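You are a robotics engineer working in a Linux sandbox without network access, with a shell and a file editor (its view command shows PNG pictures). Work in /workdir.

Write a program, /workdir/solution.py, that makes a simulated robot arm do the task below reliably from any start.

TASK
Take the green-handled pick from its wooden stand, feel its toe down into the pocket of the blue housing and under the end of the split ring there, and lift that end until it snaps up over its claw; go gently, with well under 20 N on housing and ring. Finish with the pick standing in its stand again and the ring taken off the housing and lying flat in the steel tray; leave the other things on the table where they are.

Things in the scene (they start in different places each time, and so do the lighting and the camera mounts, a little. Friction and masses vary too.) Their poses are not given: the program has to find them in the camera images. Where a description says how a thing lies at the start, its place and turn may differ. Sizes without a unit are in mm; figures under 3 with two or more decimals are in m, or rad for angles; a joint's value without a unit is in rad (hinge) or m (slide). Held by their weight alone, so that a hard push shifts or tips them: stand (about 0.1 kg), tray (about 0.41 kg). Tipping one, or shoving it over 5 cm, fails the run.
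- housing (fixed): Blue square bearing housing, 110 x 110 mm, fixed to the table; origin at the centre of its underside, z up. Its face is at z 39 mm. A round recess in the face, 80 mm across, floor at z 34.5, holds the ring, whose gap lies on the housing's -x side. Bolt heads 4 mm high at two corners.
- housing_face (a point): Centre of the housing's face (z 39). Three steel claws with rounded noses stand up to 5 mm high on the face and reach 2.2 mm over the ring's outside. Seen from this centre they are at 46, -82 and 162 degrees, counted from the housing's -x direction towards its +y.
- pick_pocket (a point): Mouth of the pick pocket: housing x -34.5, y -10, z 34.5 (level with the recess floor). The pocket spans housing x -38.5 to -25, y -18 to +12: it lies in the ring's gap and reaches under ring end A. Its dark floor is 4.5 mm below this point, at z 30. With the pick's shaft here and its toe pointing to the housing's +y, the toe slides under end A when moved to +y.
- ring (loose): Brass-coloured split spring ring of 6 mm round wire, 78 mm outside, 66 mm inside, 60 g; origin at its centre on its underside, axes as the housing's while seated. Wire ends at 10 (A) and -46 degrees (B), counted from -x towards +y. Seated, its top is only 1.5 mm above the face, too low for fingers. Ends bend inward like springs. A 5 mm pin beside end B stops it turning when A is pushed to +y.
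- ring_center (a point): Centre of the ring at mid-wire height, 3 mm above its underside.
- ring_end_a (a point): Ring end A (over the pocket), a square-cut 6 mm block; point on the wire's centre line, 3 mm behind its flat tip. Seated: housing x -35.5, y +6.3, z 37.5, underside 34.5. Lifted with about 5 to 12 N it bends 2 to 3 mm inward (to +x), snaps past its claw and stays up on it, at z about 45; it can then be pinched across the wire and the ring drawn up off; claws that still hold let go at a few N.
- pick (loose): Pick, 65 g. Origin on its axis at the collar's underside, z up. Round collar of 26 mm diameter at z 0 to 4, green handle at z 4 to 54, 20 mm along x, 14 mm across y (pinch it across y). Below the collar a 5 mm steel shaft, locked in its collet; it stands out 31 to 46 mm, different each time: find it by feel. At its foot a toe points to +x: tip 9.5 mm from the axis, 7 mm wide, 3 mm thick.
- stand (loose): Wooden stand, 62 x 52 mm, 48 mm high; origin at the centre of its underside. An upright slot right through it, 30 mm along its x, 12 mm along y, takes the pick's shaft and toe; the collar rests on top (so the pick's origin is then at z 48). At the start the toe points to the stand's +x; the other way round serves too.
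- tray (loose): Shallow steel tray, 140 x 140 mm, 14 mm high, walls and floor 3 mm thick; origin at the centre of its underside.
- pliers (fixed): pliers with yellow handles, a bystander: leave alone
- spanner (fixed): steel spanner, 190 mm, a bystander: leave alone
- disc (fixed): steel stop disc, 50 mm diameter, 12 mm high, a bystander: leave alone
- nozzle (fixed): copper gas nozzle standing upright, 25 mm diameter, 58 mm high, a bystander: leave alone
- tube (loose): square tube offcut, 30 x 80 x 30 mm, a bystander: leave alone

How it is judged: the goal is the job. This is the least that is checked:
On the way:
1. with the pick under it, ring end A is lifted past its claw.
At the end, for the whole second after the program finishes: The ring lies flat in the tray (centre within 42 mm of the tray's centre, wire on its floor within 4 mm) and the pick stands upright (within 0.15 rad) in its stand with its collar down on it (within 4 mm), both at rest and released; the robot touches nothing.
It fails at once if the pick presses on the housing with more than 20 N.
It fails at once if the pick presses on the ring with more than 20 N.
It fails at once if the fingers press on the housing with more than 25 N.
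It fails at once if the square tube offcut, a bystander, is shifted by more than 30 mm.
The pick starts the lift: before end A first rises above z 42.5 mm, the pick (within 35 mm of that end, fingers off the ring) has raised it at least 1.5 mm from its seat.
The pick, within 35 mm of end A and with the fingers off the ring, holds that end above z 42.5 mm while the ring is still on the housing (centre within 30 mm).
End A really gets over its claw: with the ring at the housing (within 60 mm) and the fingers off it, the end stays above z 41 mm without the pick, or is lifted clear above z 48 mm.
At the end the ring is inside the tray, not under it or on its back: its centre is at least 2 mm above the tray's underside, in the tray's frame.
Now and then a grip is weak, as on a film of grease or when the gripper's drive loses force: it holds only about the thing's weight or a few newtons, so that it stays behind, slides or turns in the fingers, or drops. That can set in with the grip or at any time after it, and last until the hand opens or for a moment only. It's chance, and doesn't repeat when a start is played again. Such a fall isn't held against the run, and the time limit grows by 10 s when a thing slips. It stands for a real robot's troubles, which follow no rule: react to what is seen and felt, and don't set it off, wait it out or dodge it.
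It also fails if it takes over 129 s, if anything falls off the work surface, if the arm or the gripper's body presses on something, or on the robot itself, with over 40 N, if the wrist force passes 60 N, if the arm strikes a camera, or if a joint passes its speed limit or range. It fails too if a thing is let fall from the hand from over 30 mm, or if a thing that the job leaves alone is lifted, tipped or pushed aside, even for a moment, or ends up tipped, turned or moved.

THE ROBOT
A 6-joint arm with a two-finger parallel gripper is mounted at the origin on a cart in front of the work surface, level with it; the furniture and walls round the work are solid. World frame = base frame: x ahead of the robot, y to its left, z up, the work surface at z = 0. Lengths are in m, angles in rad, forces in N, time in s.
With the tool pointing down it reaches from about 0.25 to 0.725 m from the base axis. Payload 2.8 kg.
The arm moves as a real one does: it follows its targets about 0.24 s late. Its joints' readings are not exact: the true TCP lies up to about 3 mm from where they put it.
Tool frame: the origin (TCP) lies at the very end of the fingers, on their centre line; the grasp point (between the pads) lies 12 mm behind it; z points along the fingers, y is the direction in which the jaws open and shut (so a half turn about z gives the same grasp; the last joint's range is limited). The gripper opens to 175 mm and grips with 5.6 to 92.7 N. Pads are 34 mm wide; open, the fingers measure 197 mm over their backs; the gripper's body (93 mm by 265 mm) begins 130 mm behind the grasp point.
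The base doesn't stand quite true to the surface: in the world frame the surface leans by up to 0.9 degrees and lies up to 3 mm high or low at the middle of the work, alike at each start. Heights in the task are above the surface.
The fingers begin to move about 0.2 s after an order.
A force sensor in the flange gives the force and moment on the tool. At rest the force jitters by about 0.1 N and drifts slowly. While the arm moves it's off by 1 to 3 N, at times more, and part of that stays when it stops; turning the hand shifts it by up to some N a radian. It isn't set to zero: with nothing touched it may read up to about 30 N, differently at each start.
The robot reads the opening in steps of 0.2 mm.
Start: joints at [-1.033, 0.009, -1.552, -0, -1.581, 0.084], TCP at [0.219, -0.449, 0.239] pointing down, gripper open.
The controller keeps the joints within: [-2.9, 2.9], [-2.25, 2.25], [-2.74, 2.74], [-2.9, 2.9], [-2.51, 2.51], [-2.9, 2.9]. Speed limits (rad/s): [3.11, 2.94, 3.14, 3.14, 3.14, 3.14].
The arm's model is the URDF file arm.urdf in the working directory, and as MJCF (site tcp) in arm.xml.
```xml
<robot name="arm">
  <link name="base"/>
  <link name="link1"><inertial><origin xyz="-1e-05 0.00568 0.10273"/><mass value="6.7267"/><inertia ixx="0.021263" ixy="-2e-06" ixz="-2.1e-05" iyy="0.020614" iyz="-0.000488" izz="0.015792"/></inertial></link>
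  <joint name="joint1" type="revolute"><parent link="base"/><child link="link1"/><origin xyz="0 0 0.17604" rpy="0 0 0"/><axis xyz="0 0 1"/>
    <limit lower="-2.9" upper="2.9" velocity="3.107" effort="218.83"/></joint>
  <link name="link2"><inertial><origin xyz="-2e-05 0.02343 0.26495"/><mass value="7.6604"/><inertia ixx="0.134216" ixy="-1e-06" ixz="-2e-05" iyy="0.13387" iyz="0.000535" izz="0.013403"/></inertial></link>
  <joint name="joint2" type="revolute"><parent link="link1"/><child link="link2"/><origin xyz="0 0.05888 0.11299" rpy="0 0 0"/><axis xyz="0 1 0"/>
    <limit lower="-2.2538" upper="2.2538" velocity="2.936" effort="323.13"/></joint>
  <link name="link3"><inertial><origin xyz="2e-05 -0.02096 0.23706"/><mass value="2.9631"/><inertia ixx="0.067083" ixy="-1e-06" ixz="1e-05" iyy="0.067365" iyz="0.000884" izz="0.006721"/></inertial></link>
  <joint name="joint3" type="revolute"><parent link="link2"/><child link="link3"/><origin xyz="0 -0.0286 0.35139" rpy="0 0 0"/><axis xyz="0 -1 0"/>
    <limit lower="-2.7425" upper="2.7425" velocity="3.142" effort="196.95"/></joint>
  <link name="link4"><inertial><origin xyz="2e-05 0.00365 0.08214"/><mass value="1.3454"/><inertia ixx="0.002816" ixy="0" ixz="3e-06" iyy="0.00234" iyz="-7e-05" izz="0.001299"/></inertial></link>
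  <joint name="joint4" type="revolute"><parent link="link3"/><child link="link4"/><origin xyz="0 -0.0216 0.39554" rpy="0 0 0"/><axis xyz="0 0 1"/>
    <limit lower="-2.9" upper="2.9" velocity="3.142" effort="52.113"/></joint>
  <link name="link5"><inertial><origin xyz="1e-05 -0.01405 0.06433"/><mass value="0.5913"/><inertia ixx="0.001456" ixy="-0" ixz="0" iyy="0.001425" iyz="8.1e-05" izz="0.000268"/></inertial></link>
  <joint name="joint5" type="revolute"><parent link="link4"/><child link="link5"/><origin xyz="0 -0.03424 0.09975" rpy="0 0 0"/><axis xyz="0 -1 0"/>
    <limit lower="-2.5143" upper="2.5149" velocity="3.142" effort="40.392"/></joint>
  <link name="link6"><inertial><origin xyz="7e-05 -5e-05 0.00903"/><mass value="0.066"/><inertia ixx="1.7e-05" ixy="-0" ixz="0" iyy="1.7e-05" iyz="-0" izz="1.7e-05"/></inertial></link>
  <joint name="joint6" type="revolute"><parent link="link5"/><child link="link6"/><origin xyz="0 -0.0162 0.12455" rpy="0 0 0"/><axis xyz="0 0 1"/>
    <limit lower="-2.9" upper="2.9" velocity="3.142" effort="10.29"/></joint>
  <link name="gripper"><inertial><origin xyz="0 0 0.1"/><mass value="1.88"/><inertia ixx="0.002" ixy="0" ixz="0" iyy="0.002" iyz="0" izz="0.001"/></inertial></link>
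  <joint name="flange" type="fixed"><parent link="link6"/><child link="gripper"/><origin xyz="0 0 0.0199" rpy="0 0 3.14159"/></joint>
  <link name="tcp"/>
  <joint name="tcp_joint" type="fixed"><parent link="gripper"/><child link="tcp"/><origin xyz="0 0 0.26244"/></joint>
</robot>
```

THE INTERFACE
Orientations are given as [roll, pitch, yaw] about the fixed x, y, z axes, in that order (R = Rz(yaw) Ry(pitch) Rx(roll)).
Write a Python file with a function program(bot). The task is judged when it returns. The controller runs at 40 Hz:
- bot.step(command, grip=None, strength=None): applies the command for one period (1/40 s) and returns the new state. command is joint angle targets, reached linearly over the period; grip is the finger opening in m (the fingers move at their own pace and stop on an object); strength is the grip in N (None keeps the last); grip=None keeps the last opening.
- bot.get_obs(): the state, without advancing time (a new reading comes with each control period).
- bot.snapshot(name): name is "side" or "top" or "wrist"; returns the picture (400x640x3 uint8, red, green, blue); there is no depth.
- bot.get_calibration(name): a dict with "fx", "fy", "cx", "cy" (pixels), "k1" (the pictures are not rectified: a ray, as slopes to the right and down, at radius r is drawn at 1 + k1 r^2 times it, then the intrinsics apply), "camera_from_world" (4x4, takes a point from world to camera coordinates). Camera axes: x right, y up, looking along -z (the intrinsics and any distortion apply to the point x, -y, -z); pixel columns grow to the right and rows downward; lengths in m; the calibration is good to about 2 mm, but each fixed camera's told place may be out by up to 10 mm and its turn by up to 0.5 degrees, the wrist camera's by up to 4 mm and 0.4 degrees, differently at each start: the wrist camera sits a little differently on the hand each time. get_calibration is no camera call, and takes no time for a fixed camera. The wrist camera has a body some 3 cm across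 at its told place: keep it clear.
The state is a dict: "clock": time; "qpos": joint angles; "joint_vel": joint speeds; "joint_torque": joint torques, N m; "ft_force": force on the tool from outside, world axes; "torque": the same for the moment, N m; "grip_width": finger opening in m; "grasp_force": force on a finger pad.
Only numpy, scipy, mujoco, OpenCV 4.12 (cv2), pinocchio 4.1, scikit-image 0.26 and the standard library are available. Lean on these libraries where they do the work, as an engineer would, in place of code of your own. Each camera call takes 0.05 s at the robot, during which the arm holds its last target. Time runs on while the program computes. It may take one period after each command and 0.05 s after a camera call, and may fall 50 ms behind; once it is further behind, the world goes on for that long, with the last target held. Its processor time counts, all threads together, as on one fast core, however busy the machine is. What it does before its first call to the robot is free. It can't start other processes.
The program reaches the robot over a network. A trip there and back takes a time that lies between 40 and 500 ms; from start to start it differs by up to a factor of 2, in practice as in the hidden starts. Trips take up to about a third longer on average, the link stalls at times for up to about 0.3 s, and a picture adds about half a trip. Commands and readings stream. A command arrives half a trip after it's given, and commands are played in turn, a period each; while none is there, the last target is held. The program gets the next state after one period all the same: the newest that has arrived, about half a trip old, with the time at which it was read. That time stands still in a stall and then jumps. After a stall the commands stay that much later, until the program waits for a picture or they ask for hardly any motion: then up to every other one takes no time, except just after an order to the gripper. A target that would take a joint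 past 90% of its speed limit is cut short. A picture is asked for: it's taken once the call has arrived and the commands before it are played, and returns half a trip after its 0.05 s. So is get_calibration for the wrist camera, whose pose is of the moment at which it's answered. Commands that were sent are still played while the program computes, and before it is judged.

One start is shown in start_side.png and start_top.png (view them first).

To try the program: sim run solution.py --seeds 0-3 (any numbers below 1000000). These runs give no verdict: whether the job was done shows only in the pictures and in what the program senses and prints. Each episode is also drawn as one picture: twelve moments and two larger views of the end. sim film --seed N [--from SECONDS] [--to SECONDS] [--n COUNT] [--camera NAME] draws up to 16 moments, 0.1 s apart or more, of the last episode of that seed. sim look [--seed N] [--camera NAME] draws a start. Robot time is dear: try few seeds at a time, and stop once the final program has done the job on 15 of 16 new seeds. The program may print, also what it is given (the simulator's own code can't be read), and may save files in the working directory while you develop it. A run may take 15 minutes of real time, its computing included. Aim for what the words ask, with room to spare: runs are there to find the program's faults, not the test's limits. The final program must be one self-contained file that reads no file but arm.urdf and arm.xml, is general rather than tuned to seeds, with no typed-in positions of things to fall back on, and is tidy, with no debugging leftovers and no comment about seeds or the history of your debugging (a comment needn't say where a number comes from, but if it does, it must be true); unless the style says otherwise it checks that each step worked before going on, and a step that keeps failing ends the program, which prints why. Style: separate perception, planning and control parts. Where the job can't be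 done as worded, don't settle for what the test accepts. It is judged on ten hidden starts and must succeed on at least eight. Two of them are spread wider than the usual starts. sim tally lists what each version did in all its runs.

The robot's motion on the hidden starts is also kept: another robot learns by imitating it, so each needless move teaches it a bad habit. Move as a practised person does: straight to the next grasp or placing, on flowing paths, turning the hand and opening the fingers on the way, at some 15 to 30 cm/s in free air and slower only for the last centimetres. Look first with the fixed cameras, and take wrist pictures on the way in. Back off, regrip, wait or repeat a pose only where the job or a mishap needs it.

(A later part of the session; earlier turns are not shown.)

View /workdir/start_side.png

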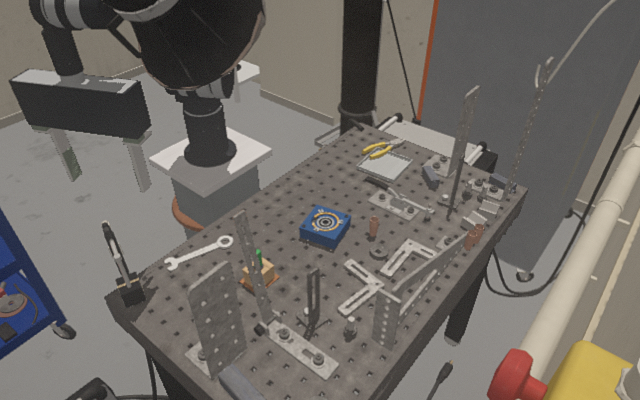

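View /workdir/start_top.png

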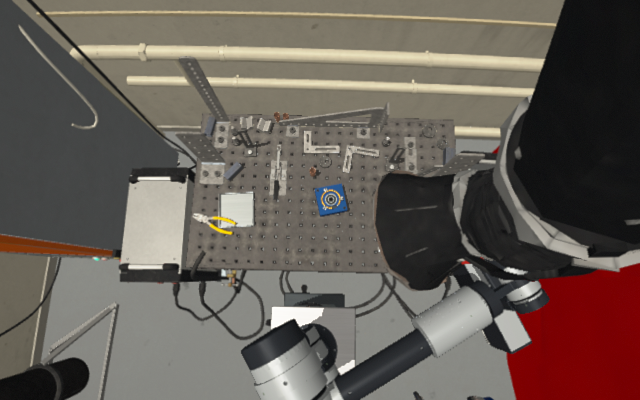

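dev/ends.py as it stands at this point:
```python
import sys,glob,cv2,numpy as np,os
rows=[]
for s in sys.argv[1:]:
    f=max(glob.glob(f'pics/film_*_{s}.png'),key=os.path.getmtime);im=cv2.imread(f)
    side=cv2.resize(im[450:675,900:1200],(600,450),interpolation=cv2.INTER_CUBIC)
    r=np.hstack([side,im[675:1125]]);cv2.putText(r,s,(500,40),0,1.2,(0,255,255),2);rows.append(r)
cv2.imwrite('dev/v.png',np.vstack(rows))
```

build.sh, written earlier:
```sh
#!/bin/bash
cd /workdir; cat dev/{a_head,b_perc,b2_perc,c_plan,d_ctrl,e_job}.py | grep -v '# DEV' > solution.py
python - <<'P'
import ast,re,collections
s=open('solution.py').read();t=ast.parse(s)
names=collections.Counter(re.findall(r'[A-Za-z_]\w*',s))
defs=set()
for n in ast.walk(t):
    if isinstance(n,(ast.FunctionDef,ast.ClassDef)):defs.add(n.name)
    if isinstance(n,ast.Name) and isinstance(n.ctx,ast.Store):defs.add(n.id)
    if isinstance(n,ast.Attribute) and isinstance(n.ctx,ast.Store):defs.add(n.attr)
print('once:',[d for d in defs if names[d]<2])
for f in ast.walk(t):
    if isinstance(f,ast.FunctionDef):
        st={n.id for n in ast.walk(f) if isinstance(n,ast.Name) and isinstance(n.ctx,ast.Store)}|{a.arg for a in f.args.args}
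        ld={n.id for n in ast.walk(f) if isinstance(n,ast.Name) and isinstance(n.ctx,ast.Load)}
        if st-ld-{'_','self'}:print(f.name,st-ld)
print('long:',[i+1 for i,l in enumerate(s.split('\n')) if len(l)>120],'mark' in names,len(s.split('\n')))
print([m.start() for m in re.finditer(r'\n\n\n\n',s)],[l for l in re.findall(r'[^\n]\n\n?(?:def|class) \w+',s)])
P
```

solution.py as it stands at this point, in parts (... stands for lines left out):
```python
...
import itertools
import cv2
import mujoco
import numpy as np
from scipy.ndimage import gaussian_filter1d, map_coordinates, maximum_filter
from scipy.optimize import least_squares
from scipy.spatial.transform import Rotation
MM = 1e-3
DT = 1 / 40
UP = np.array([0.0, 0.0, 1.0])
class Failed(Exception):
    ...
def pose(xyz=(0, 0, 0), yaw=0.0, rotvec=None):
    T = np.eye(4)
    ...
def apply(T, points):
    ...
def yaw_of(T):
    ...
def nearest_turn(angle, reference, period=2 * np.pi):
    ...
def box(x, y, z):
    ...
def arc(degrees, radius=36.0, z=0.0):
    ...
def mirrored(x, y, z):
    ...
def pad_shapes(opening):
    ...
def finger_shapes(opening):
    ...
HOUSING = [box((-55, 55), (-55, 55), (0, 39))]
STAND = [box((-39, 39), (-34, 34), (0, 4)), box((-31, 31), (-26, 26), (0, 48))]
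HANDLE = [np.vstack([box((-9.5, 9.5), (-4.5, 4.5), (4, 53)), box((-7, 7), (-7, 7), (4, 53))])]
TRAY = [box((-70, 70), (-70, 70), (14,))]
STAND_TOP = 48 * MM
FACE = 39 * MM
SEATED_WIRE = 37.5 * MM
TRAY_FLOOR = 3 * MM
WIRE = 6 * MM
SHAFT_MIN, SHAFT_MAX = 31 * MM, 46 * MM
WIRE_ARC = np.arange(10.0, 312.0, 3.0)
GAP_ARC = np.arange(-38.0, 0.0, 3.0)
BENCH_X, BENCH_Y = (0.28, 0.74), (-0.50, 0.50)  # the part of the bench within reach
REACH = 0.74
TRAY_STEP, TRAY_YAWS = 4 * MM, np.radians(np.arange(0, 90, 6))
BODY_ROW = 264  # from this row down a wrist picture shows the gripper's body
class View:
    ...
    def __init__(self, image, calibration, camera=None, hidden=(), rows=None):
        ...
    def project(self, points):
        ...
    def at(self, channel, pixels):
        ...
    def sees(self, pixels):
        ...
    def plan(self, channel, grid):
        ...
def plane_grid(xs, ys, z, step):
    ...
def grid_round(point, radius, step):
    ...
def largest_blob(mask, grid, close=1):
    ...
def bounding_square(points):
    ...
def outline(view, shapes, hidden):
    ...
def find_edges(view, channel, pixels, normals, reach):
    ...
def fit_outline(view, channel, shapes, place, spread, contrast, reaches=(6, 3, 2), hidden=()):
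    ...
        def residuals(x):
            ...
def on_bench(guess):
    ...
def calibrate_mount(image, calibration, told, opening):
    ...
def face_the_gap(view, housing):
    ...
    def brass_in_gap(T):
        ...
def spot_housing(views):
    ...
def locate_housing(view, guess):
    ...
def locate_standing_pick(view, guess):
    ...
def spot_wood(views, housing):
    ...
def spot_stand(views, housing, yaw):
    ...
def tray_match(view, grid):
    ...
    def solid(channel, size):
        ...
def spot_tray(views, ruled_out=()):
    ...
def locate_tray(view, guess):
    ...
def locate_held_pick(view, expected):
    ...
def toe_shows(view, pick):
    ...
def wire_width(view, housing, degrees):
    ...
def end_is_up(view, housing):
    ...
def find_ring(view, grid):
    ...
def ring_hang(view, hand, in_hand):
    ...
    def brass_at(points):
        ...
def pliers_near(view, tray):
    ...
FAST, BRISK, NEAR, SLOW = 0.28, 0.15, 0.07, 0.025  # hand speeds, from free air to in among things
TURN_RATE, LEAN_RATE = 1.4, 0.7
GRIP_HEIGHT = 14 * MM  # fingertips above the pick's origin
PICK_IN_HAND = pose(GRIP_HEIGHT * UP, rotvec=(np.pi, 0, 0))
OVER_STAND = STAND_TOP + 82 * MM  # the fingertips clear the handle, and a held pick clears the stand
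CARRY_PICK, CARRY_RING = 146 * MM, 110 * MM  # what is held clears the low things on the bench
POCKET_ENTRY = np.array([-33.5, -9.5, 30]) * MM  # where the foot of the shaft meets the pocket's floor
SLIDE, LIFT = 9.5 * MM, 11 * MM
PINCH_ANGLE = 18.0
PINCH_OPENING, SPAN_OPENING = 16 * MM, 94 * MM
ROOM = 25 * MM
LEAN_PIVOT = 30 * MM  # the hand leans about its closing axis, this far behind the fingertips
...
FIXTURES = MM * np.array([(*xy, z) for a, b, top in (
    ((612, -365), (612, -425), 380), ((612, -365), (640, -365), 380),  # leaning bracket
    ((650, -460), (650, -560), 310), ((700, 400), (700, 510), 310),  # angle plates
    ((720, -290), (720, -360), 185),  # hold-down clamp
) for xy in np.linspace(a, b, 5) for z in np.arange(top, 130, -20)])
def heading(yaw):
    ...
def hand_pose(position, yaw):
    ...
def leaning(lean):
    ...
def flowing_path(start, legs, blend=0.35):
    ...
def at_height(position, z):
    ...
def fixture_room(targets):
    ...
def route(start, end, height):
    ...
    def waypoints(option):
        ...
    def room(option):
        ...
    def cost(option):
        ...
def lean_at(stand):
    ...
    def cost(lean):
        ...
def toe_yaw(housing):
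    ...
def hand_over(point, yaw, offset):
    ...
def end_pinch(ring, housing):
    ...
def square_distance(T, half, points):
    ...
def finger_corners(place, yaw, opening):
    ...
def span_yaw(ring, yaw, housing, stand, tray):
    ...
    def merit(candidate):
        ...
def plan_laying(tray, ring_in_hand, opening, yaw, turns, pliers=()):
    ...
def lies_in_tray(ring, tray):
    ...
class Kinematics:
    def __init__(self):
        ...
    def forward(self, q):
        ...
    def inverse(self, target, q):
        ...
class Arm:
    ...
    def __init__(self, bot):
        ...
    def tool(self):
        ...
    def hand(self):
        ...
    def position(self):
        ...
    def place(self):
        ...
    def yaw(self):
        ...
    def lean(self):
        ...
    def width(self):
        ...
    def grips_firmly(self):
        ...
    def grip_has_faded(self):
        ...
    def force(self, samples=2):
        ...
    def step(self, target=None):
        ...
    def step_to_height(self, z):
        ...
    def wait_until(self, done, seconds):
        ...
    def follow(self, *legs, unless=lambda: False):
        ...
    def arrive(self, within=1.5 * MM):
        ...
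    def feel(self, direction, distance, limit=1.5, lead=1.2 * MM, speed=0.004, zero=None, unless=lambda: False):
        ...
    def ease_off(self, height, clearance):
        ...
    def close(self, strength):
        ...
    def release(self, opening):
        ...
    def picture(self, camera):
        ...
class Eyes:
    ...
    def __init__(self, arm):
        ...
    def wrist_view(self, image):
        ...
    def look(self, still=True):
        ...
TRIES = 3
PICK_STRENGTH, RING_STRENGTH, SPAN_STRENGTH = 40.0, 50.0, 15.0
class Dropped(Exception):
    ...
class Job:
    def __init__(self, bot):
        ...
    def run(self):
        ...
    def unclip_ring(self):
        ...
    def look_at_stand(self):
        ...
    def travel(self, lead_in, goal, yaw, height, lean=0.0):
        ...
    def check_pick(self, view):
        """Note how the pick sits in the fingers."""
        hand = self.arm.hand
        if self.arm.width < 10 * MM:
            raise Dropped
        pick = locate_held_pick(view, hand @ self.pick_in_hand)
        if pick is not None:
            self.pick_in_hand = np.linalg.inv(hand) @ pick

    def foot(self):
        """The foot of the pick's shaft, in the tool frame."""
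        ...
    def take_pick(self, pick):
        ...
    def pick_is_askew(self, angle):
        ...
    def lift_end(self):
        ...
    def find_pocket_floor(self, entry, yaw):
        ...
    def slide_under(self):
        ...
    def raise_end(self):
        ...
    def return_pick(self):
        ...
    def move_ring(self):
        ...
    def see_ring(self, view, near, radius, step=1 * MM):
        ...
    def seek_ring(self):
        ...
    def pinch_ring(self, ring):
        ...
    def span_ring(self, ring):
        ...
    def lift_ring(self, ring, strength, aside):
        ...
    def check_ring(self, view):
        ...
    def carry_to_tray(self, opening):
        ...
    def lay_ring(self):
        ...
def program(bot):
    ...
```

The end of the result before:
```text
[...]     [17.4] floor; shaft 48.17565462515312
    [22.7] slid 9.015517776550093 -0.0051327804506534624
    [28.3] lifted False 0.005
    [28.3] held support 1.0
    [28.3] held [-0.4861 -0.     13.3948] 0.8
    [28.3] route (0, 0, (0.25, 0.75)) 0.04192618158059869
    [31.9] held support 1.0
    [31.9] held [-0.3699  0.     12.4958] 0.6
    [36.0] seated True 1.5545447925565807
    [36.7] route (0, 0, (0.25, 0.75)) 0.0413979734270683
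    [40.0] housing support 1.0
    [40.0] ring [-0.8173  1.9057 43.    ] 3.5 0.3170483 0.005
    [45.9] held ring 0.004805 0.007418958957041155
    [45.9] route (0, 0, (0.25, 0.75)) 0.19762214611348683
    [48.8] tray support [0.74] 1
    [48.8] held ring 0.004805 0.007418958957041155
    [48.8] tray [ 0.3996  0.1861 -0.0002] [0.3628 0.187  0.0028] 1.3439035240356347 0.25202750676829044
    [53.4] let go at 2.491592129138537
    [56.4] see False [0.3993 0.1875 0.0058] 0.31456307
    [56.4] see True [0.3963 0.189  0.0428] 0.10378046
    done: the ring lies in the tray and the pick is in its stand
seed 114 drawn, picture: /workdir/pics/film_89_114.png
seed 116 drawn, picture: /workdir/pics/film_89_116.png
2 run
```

```bash
cd /workdir; python - <<'E'
def sub(f,a,b):
    s=open(f).read(); assert s.count(a)==1,(f,a); open(f,'w').write(s.replace(a,b))
sub('dev/e_job.py','''            self.pick_in_hand = np.linalg.inv(hand) @ pick
''','''            self.pick_in_hand = np.linalg.inv(hand) @ pick
            if 0 < GRIP_HEIGHT - self.pick_in_hand[2, 3] < 5 * MM:  # within the picture's error: take it to hang low
                self.pick_in_hand[2, 3] = GRIP_HEIGHT
''')
E
dev/build.sh; sim run solution.py --seeds 117-120 | grep -v drawn; python dev/ends.py 117 118 119 120
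```

View /workdir/dev/v.png

```text
once: ['program']
long: [] False 1150
[] ['s\n\ndef pose', 'l\n\nclass Kinematics']
seed 117: ran (54.65 s, 0.56 s of it while the program computed)
  peaks (forces smoothed over 0.04 s; joint_speed as a share of its limit): {'wrist_N': 9.61, 'joint_speed': 0.32}
  printed:
    done: the ring lies in the tray and the pick is in its stand
seed 118: ran (58.93 s, 0.3 s of it while the program computed)
  peaks (forces smoothed over 0.04 s; joint_speed as a share of its limit): {'wrist_N': 9.59, 'joint_speed': 0.38}
  printed:
    done: the ring lies in the tray and the pick is in its stand
seed 119: ran (65.64 s, 0.56 s of it while the program computed)
  peaks (forces smoothed over 0.04 s; joint_speed as a share of its limit): {'wrist_N': 11.03, 'joint_speed': 0.25}
  printed:
    done: the ring lies in the tray and the pick is in its stand
seed 120: ran (56.55 s, 0.91 s of it while the program computed)
  peaks (forces smoothed over 0.04 s; joint_speed as a share of its limit): {'wrist_N': 9.38, 'joint_speed': 0.38}
  printed:
    done: the ring lies in the tray and the pick is in its stand
4 run
```

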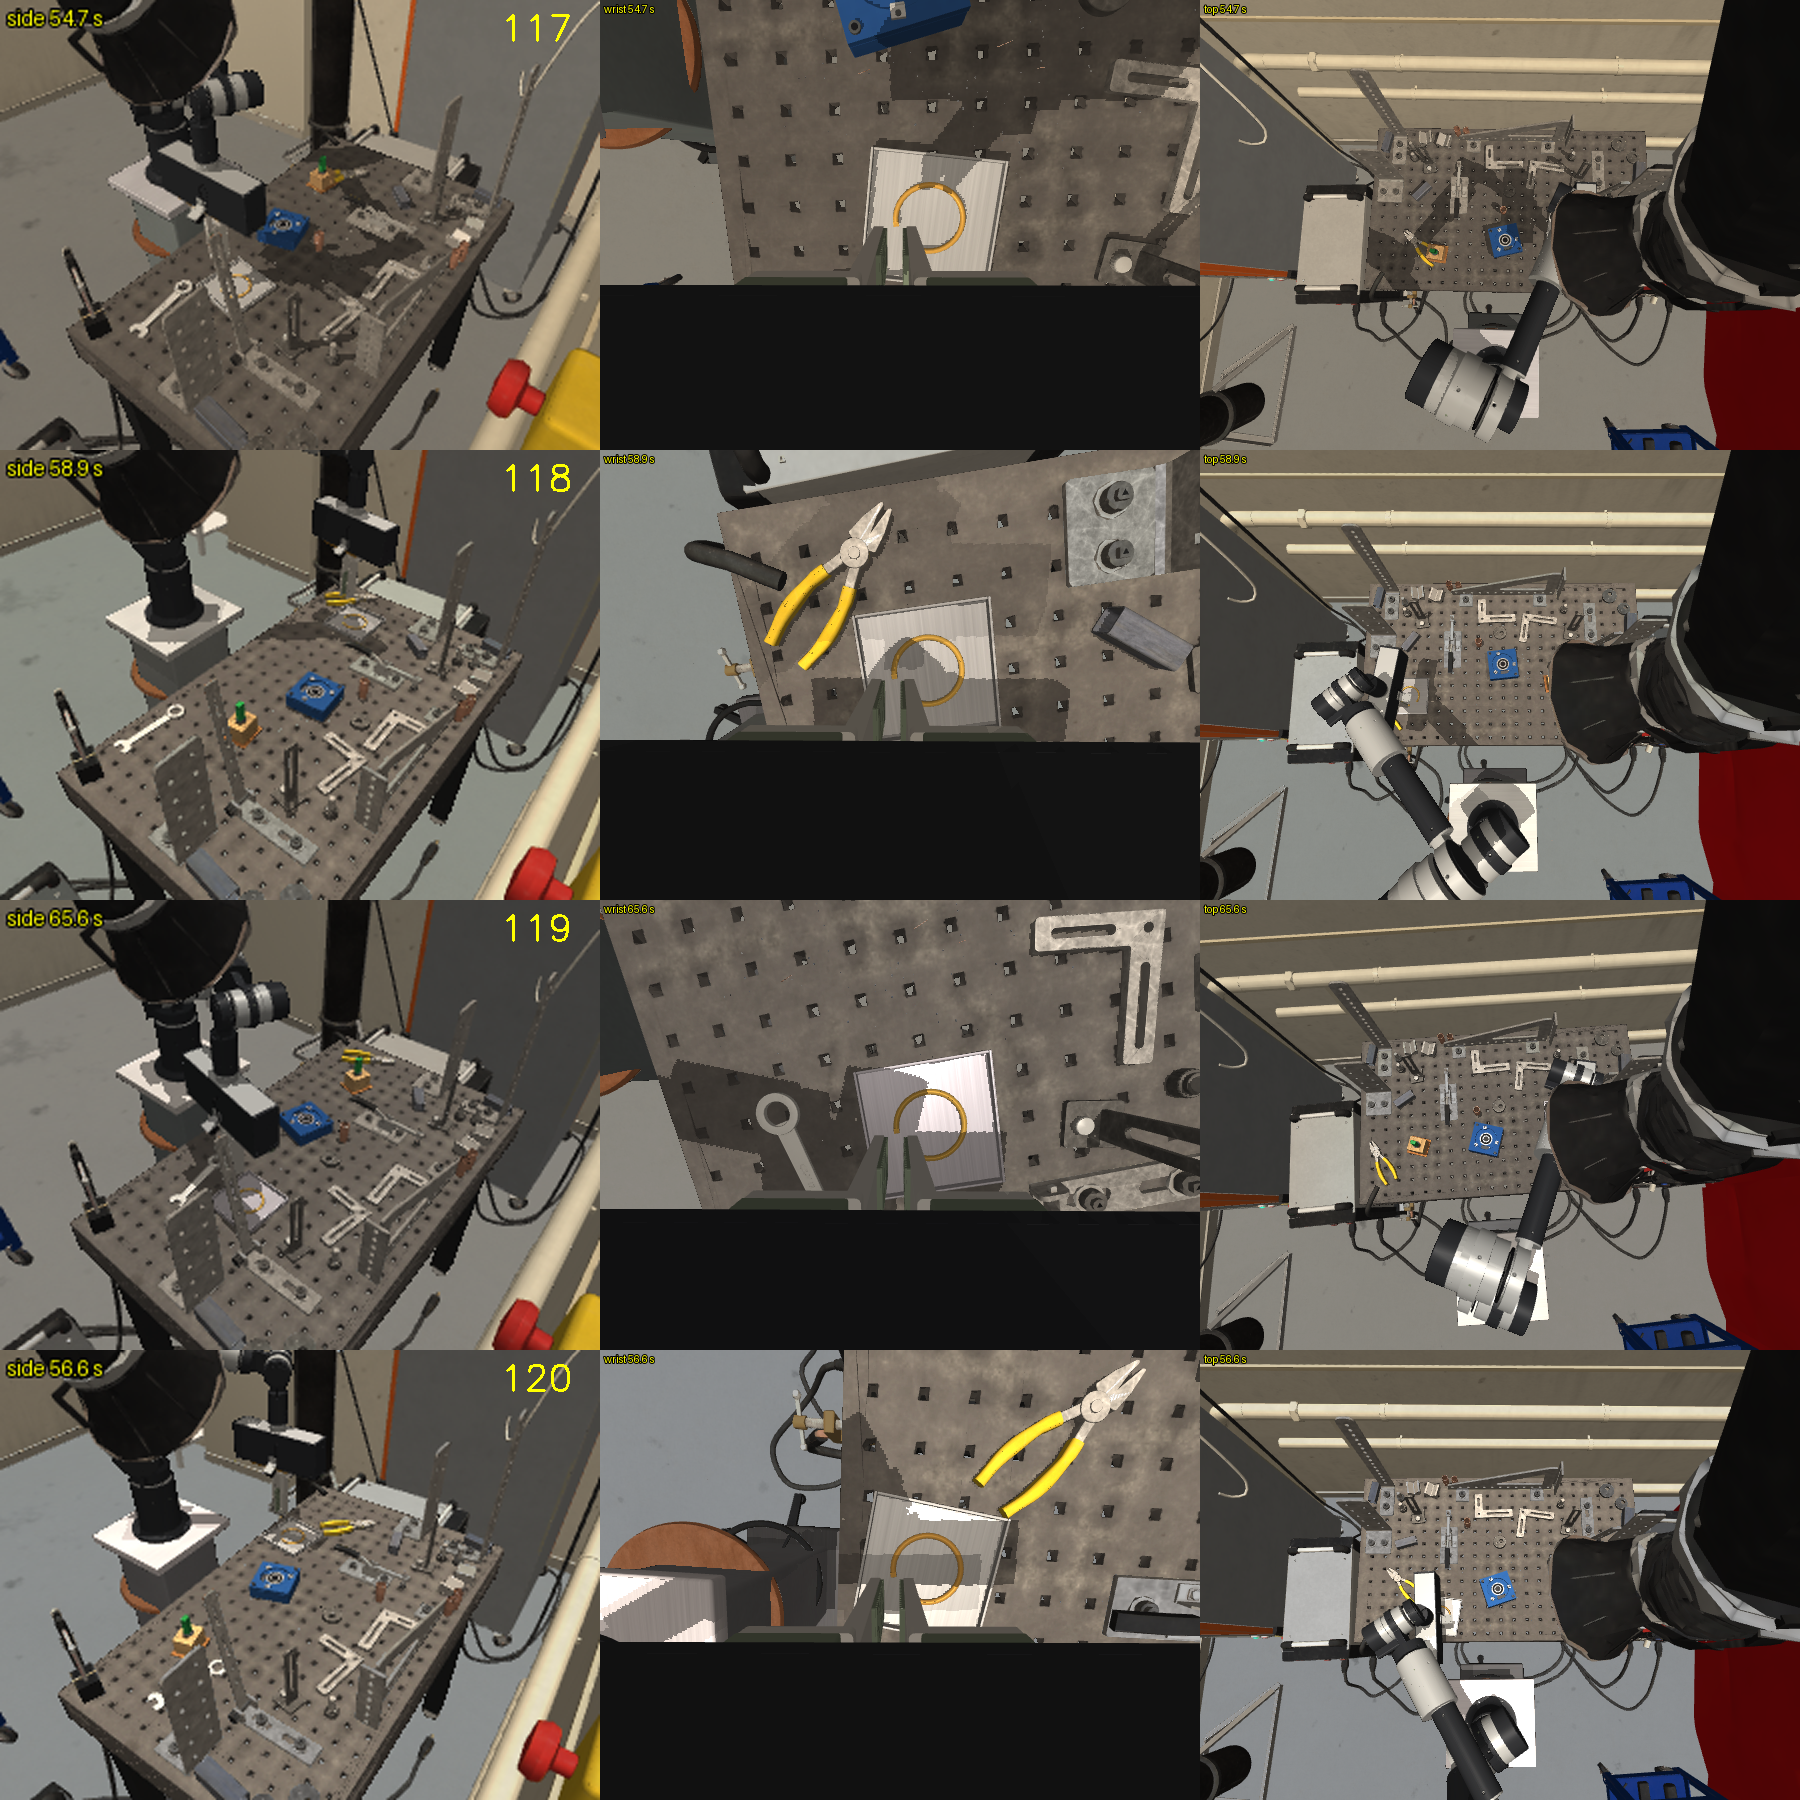

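```bash
cd /workdir; sim run solution.py --seeds 121-124 | grep -v drawn; python dev/ends.py 121 122 123 124
```

View /workdir/dev/v.png

```text
seed 121: ran (52.3 s, 0.47 s of it while the program computed)
  peaks (forces smoothed over 0.04 s; joint_speed as a share of its limit): {'wrist_N': 9.16, 'joint_speed': 0.24}
  printed:
    done: the ring lies in the tray and the pick is in its stand
seed 122: ran (59.61 s, 0.6 s of it while the program computed)
  peaks (forces smoothed over 0.04 s; joint_speed as a share of its limit): {'wrist_N': 9.9, 'joint_speed': 0.27}
  printed:
    done: the ring lies in the tray and the pick is in its stand
seed 123: ran (68.68 s, 0.62 s of it while the program computed)
  peaks (forces smoothed over 0.04 s; joint_speed as a share of its limit): {'wrist_N': 10.72, 'joint_speed': 0.26}
  printed:
    done: the ring lies in the tray and the pick is in its stand
seed 124: ran (66.3 s, 0.53 s of it while the program computed)
  peaks (forces smoothed over 0.04 s; joint_speed as a share of its limit): {'wrist_N': 9.34, 'joint_speed': 0.24}
  printed:
    done: the ring lies in the tray and the pick is in its stand
4 run
```

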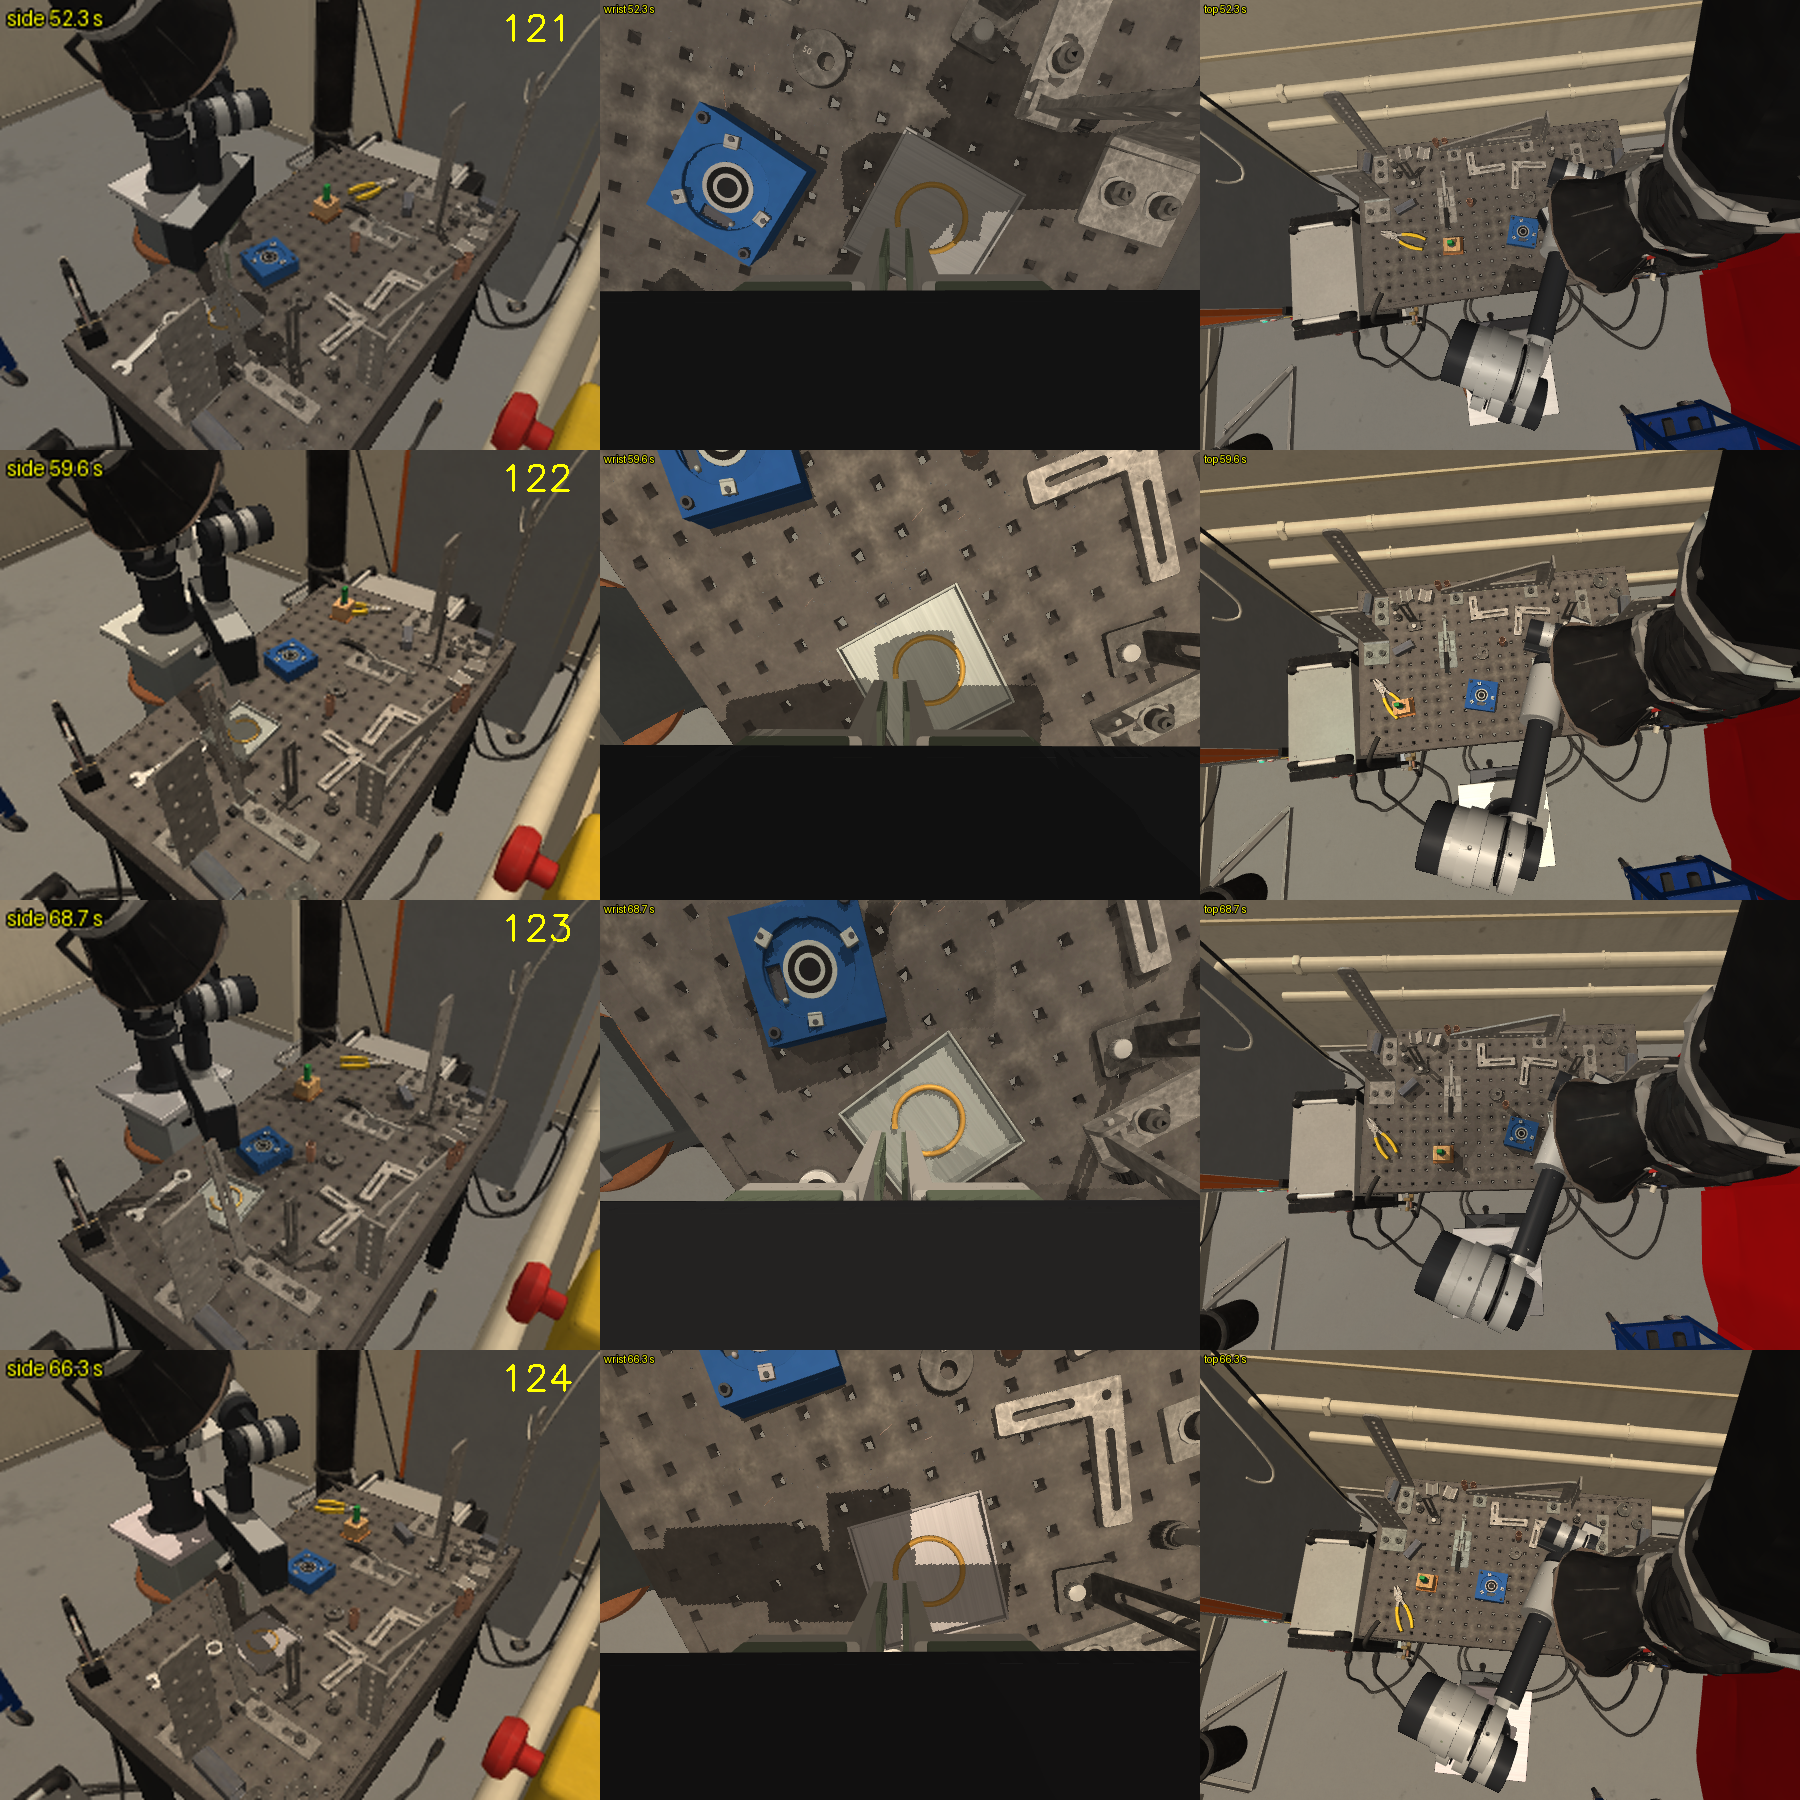

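```bash
cd /workdir; sim run solution.py --seeds 125-128 | grep -v drawn; python dev/ends.py 125 126 127 128
```

View /workdir/dev/v.png

```text
seed 125: ran (59.49 s, 0.91 s of it while the program computed)
  peaks (forces smoothed over 0.04 s; joint_speed as a share of its limit): {'wrist_N': 10.11, 'joint_speed': 0.44}
  printed:
    done: the ring lies in the tray and the pick is in its stand
seed 126: ran (61.82 s, 0.89 s of it while the program computed)
  peaks (forces smoothed over 0.04 s; joint_speed as a share of its limit): {'wrist_N': 9.7, 'joint_speed': 0.35}
  printed:
    done: the ring lies in the tray and the pick is in its stand
seed 127: ran (66.5 s, 0.71 s of it while the program computed)
  peaks (forces smoothed over 0.04 s; joint_speed as a share of its limit): {'wrist_N': 9.68, 'joint_speed': 0.33}
  printed:
    done: the ring lies in the tray and the pick is in its stand
seed 128: ran (66.28 s, 2.98 s of it while the program computed)
  peaks (forces smoothed over 0.04 s; joint_speed as a share of its limit): {'wrist_N': 9.33, 'joint_speed': 0.31}
  printed:
    this is not the tray - trying the next likely place
    this is not the tray - trying the next likely place
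    this is not the tray - trying the next likely place
    stopped: the wrist camera does not find the tray
4 run
```

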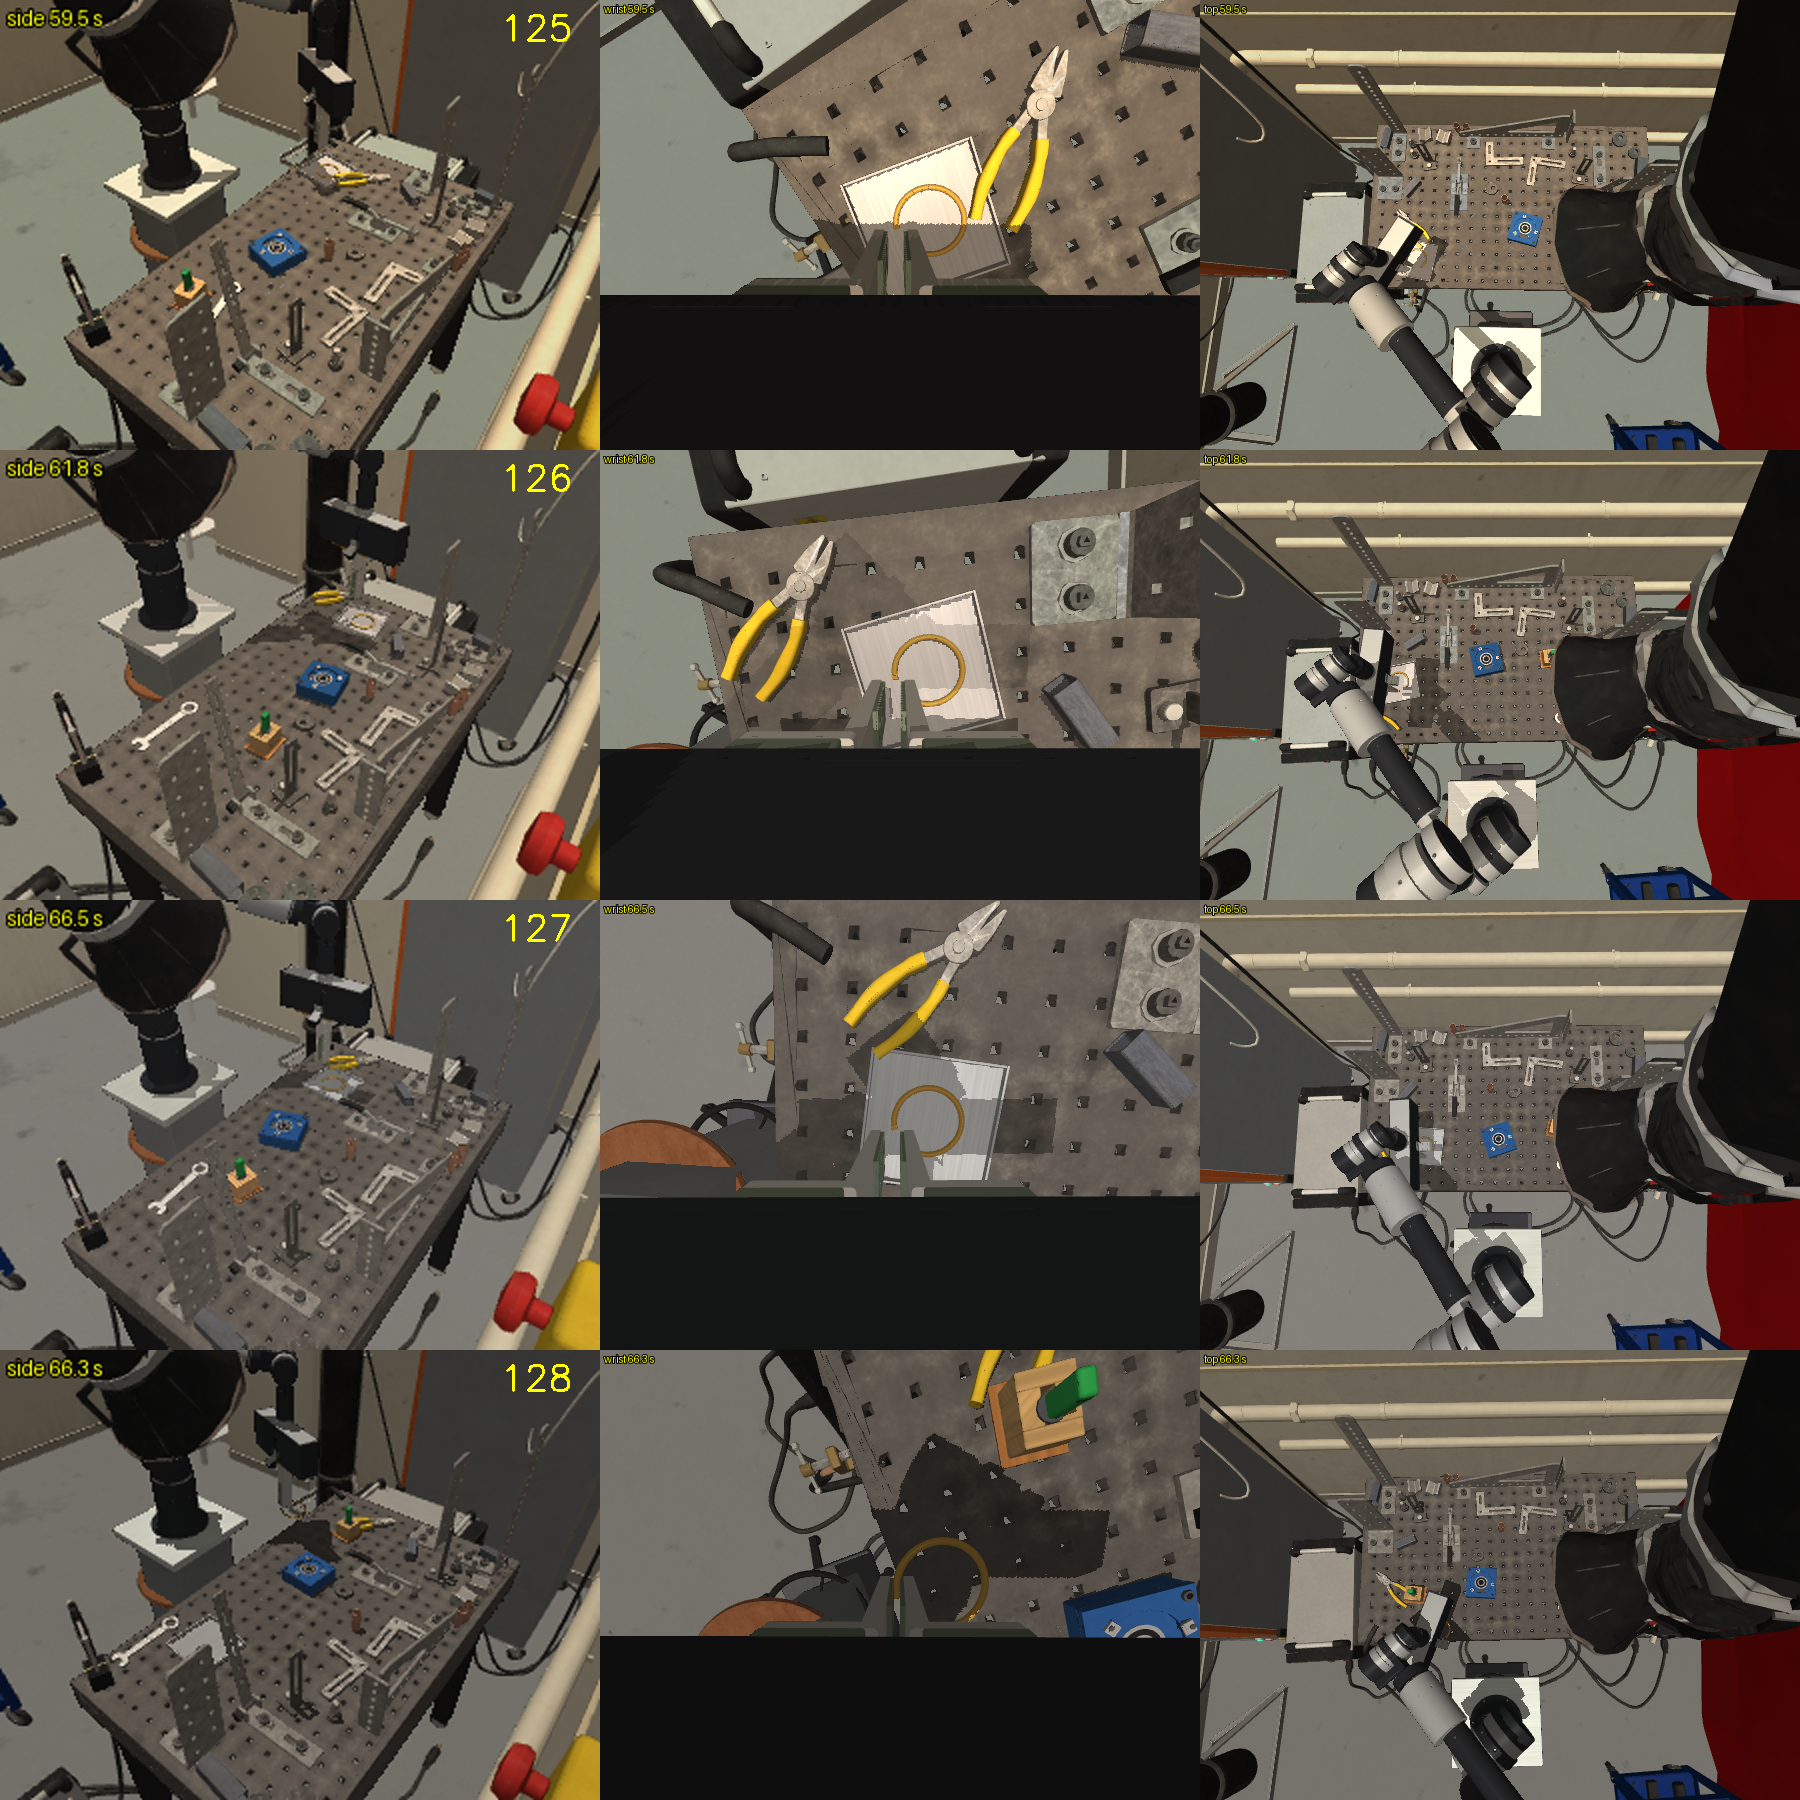

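```bash
cd /workdir; sim film --seed 128 --from 50 --to 66 --n 12 --camera wrist; cp $(ls -t pics/*.png | head -1) dev/v3.png
```

View /workdir/dev/v3.png

```text
picture: /workdir/pics/part_1_128.png
```

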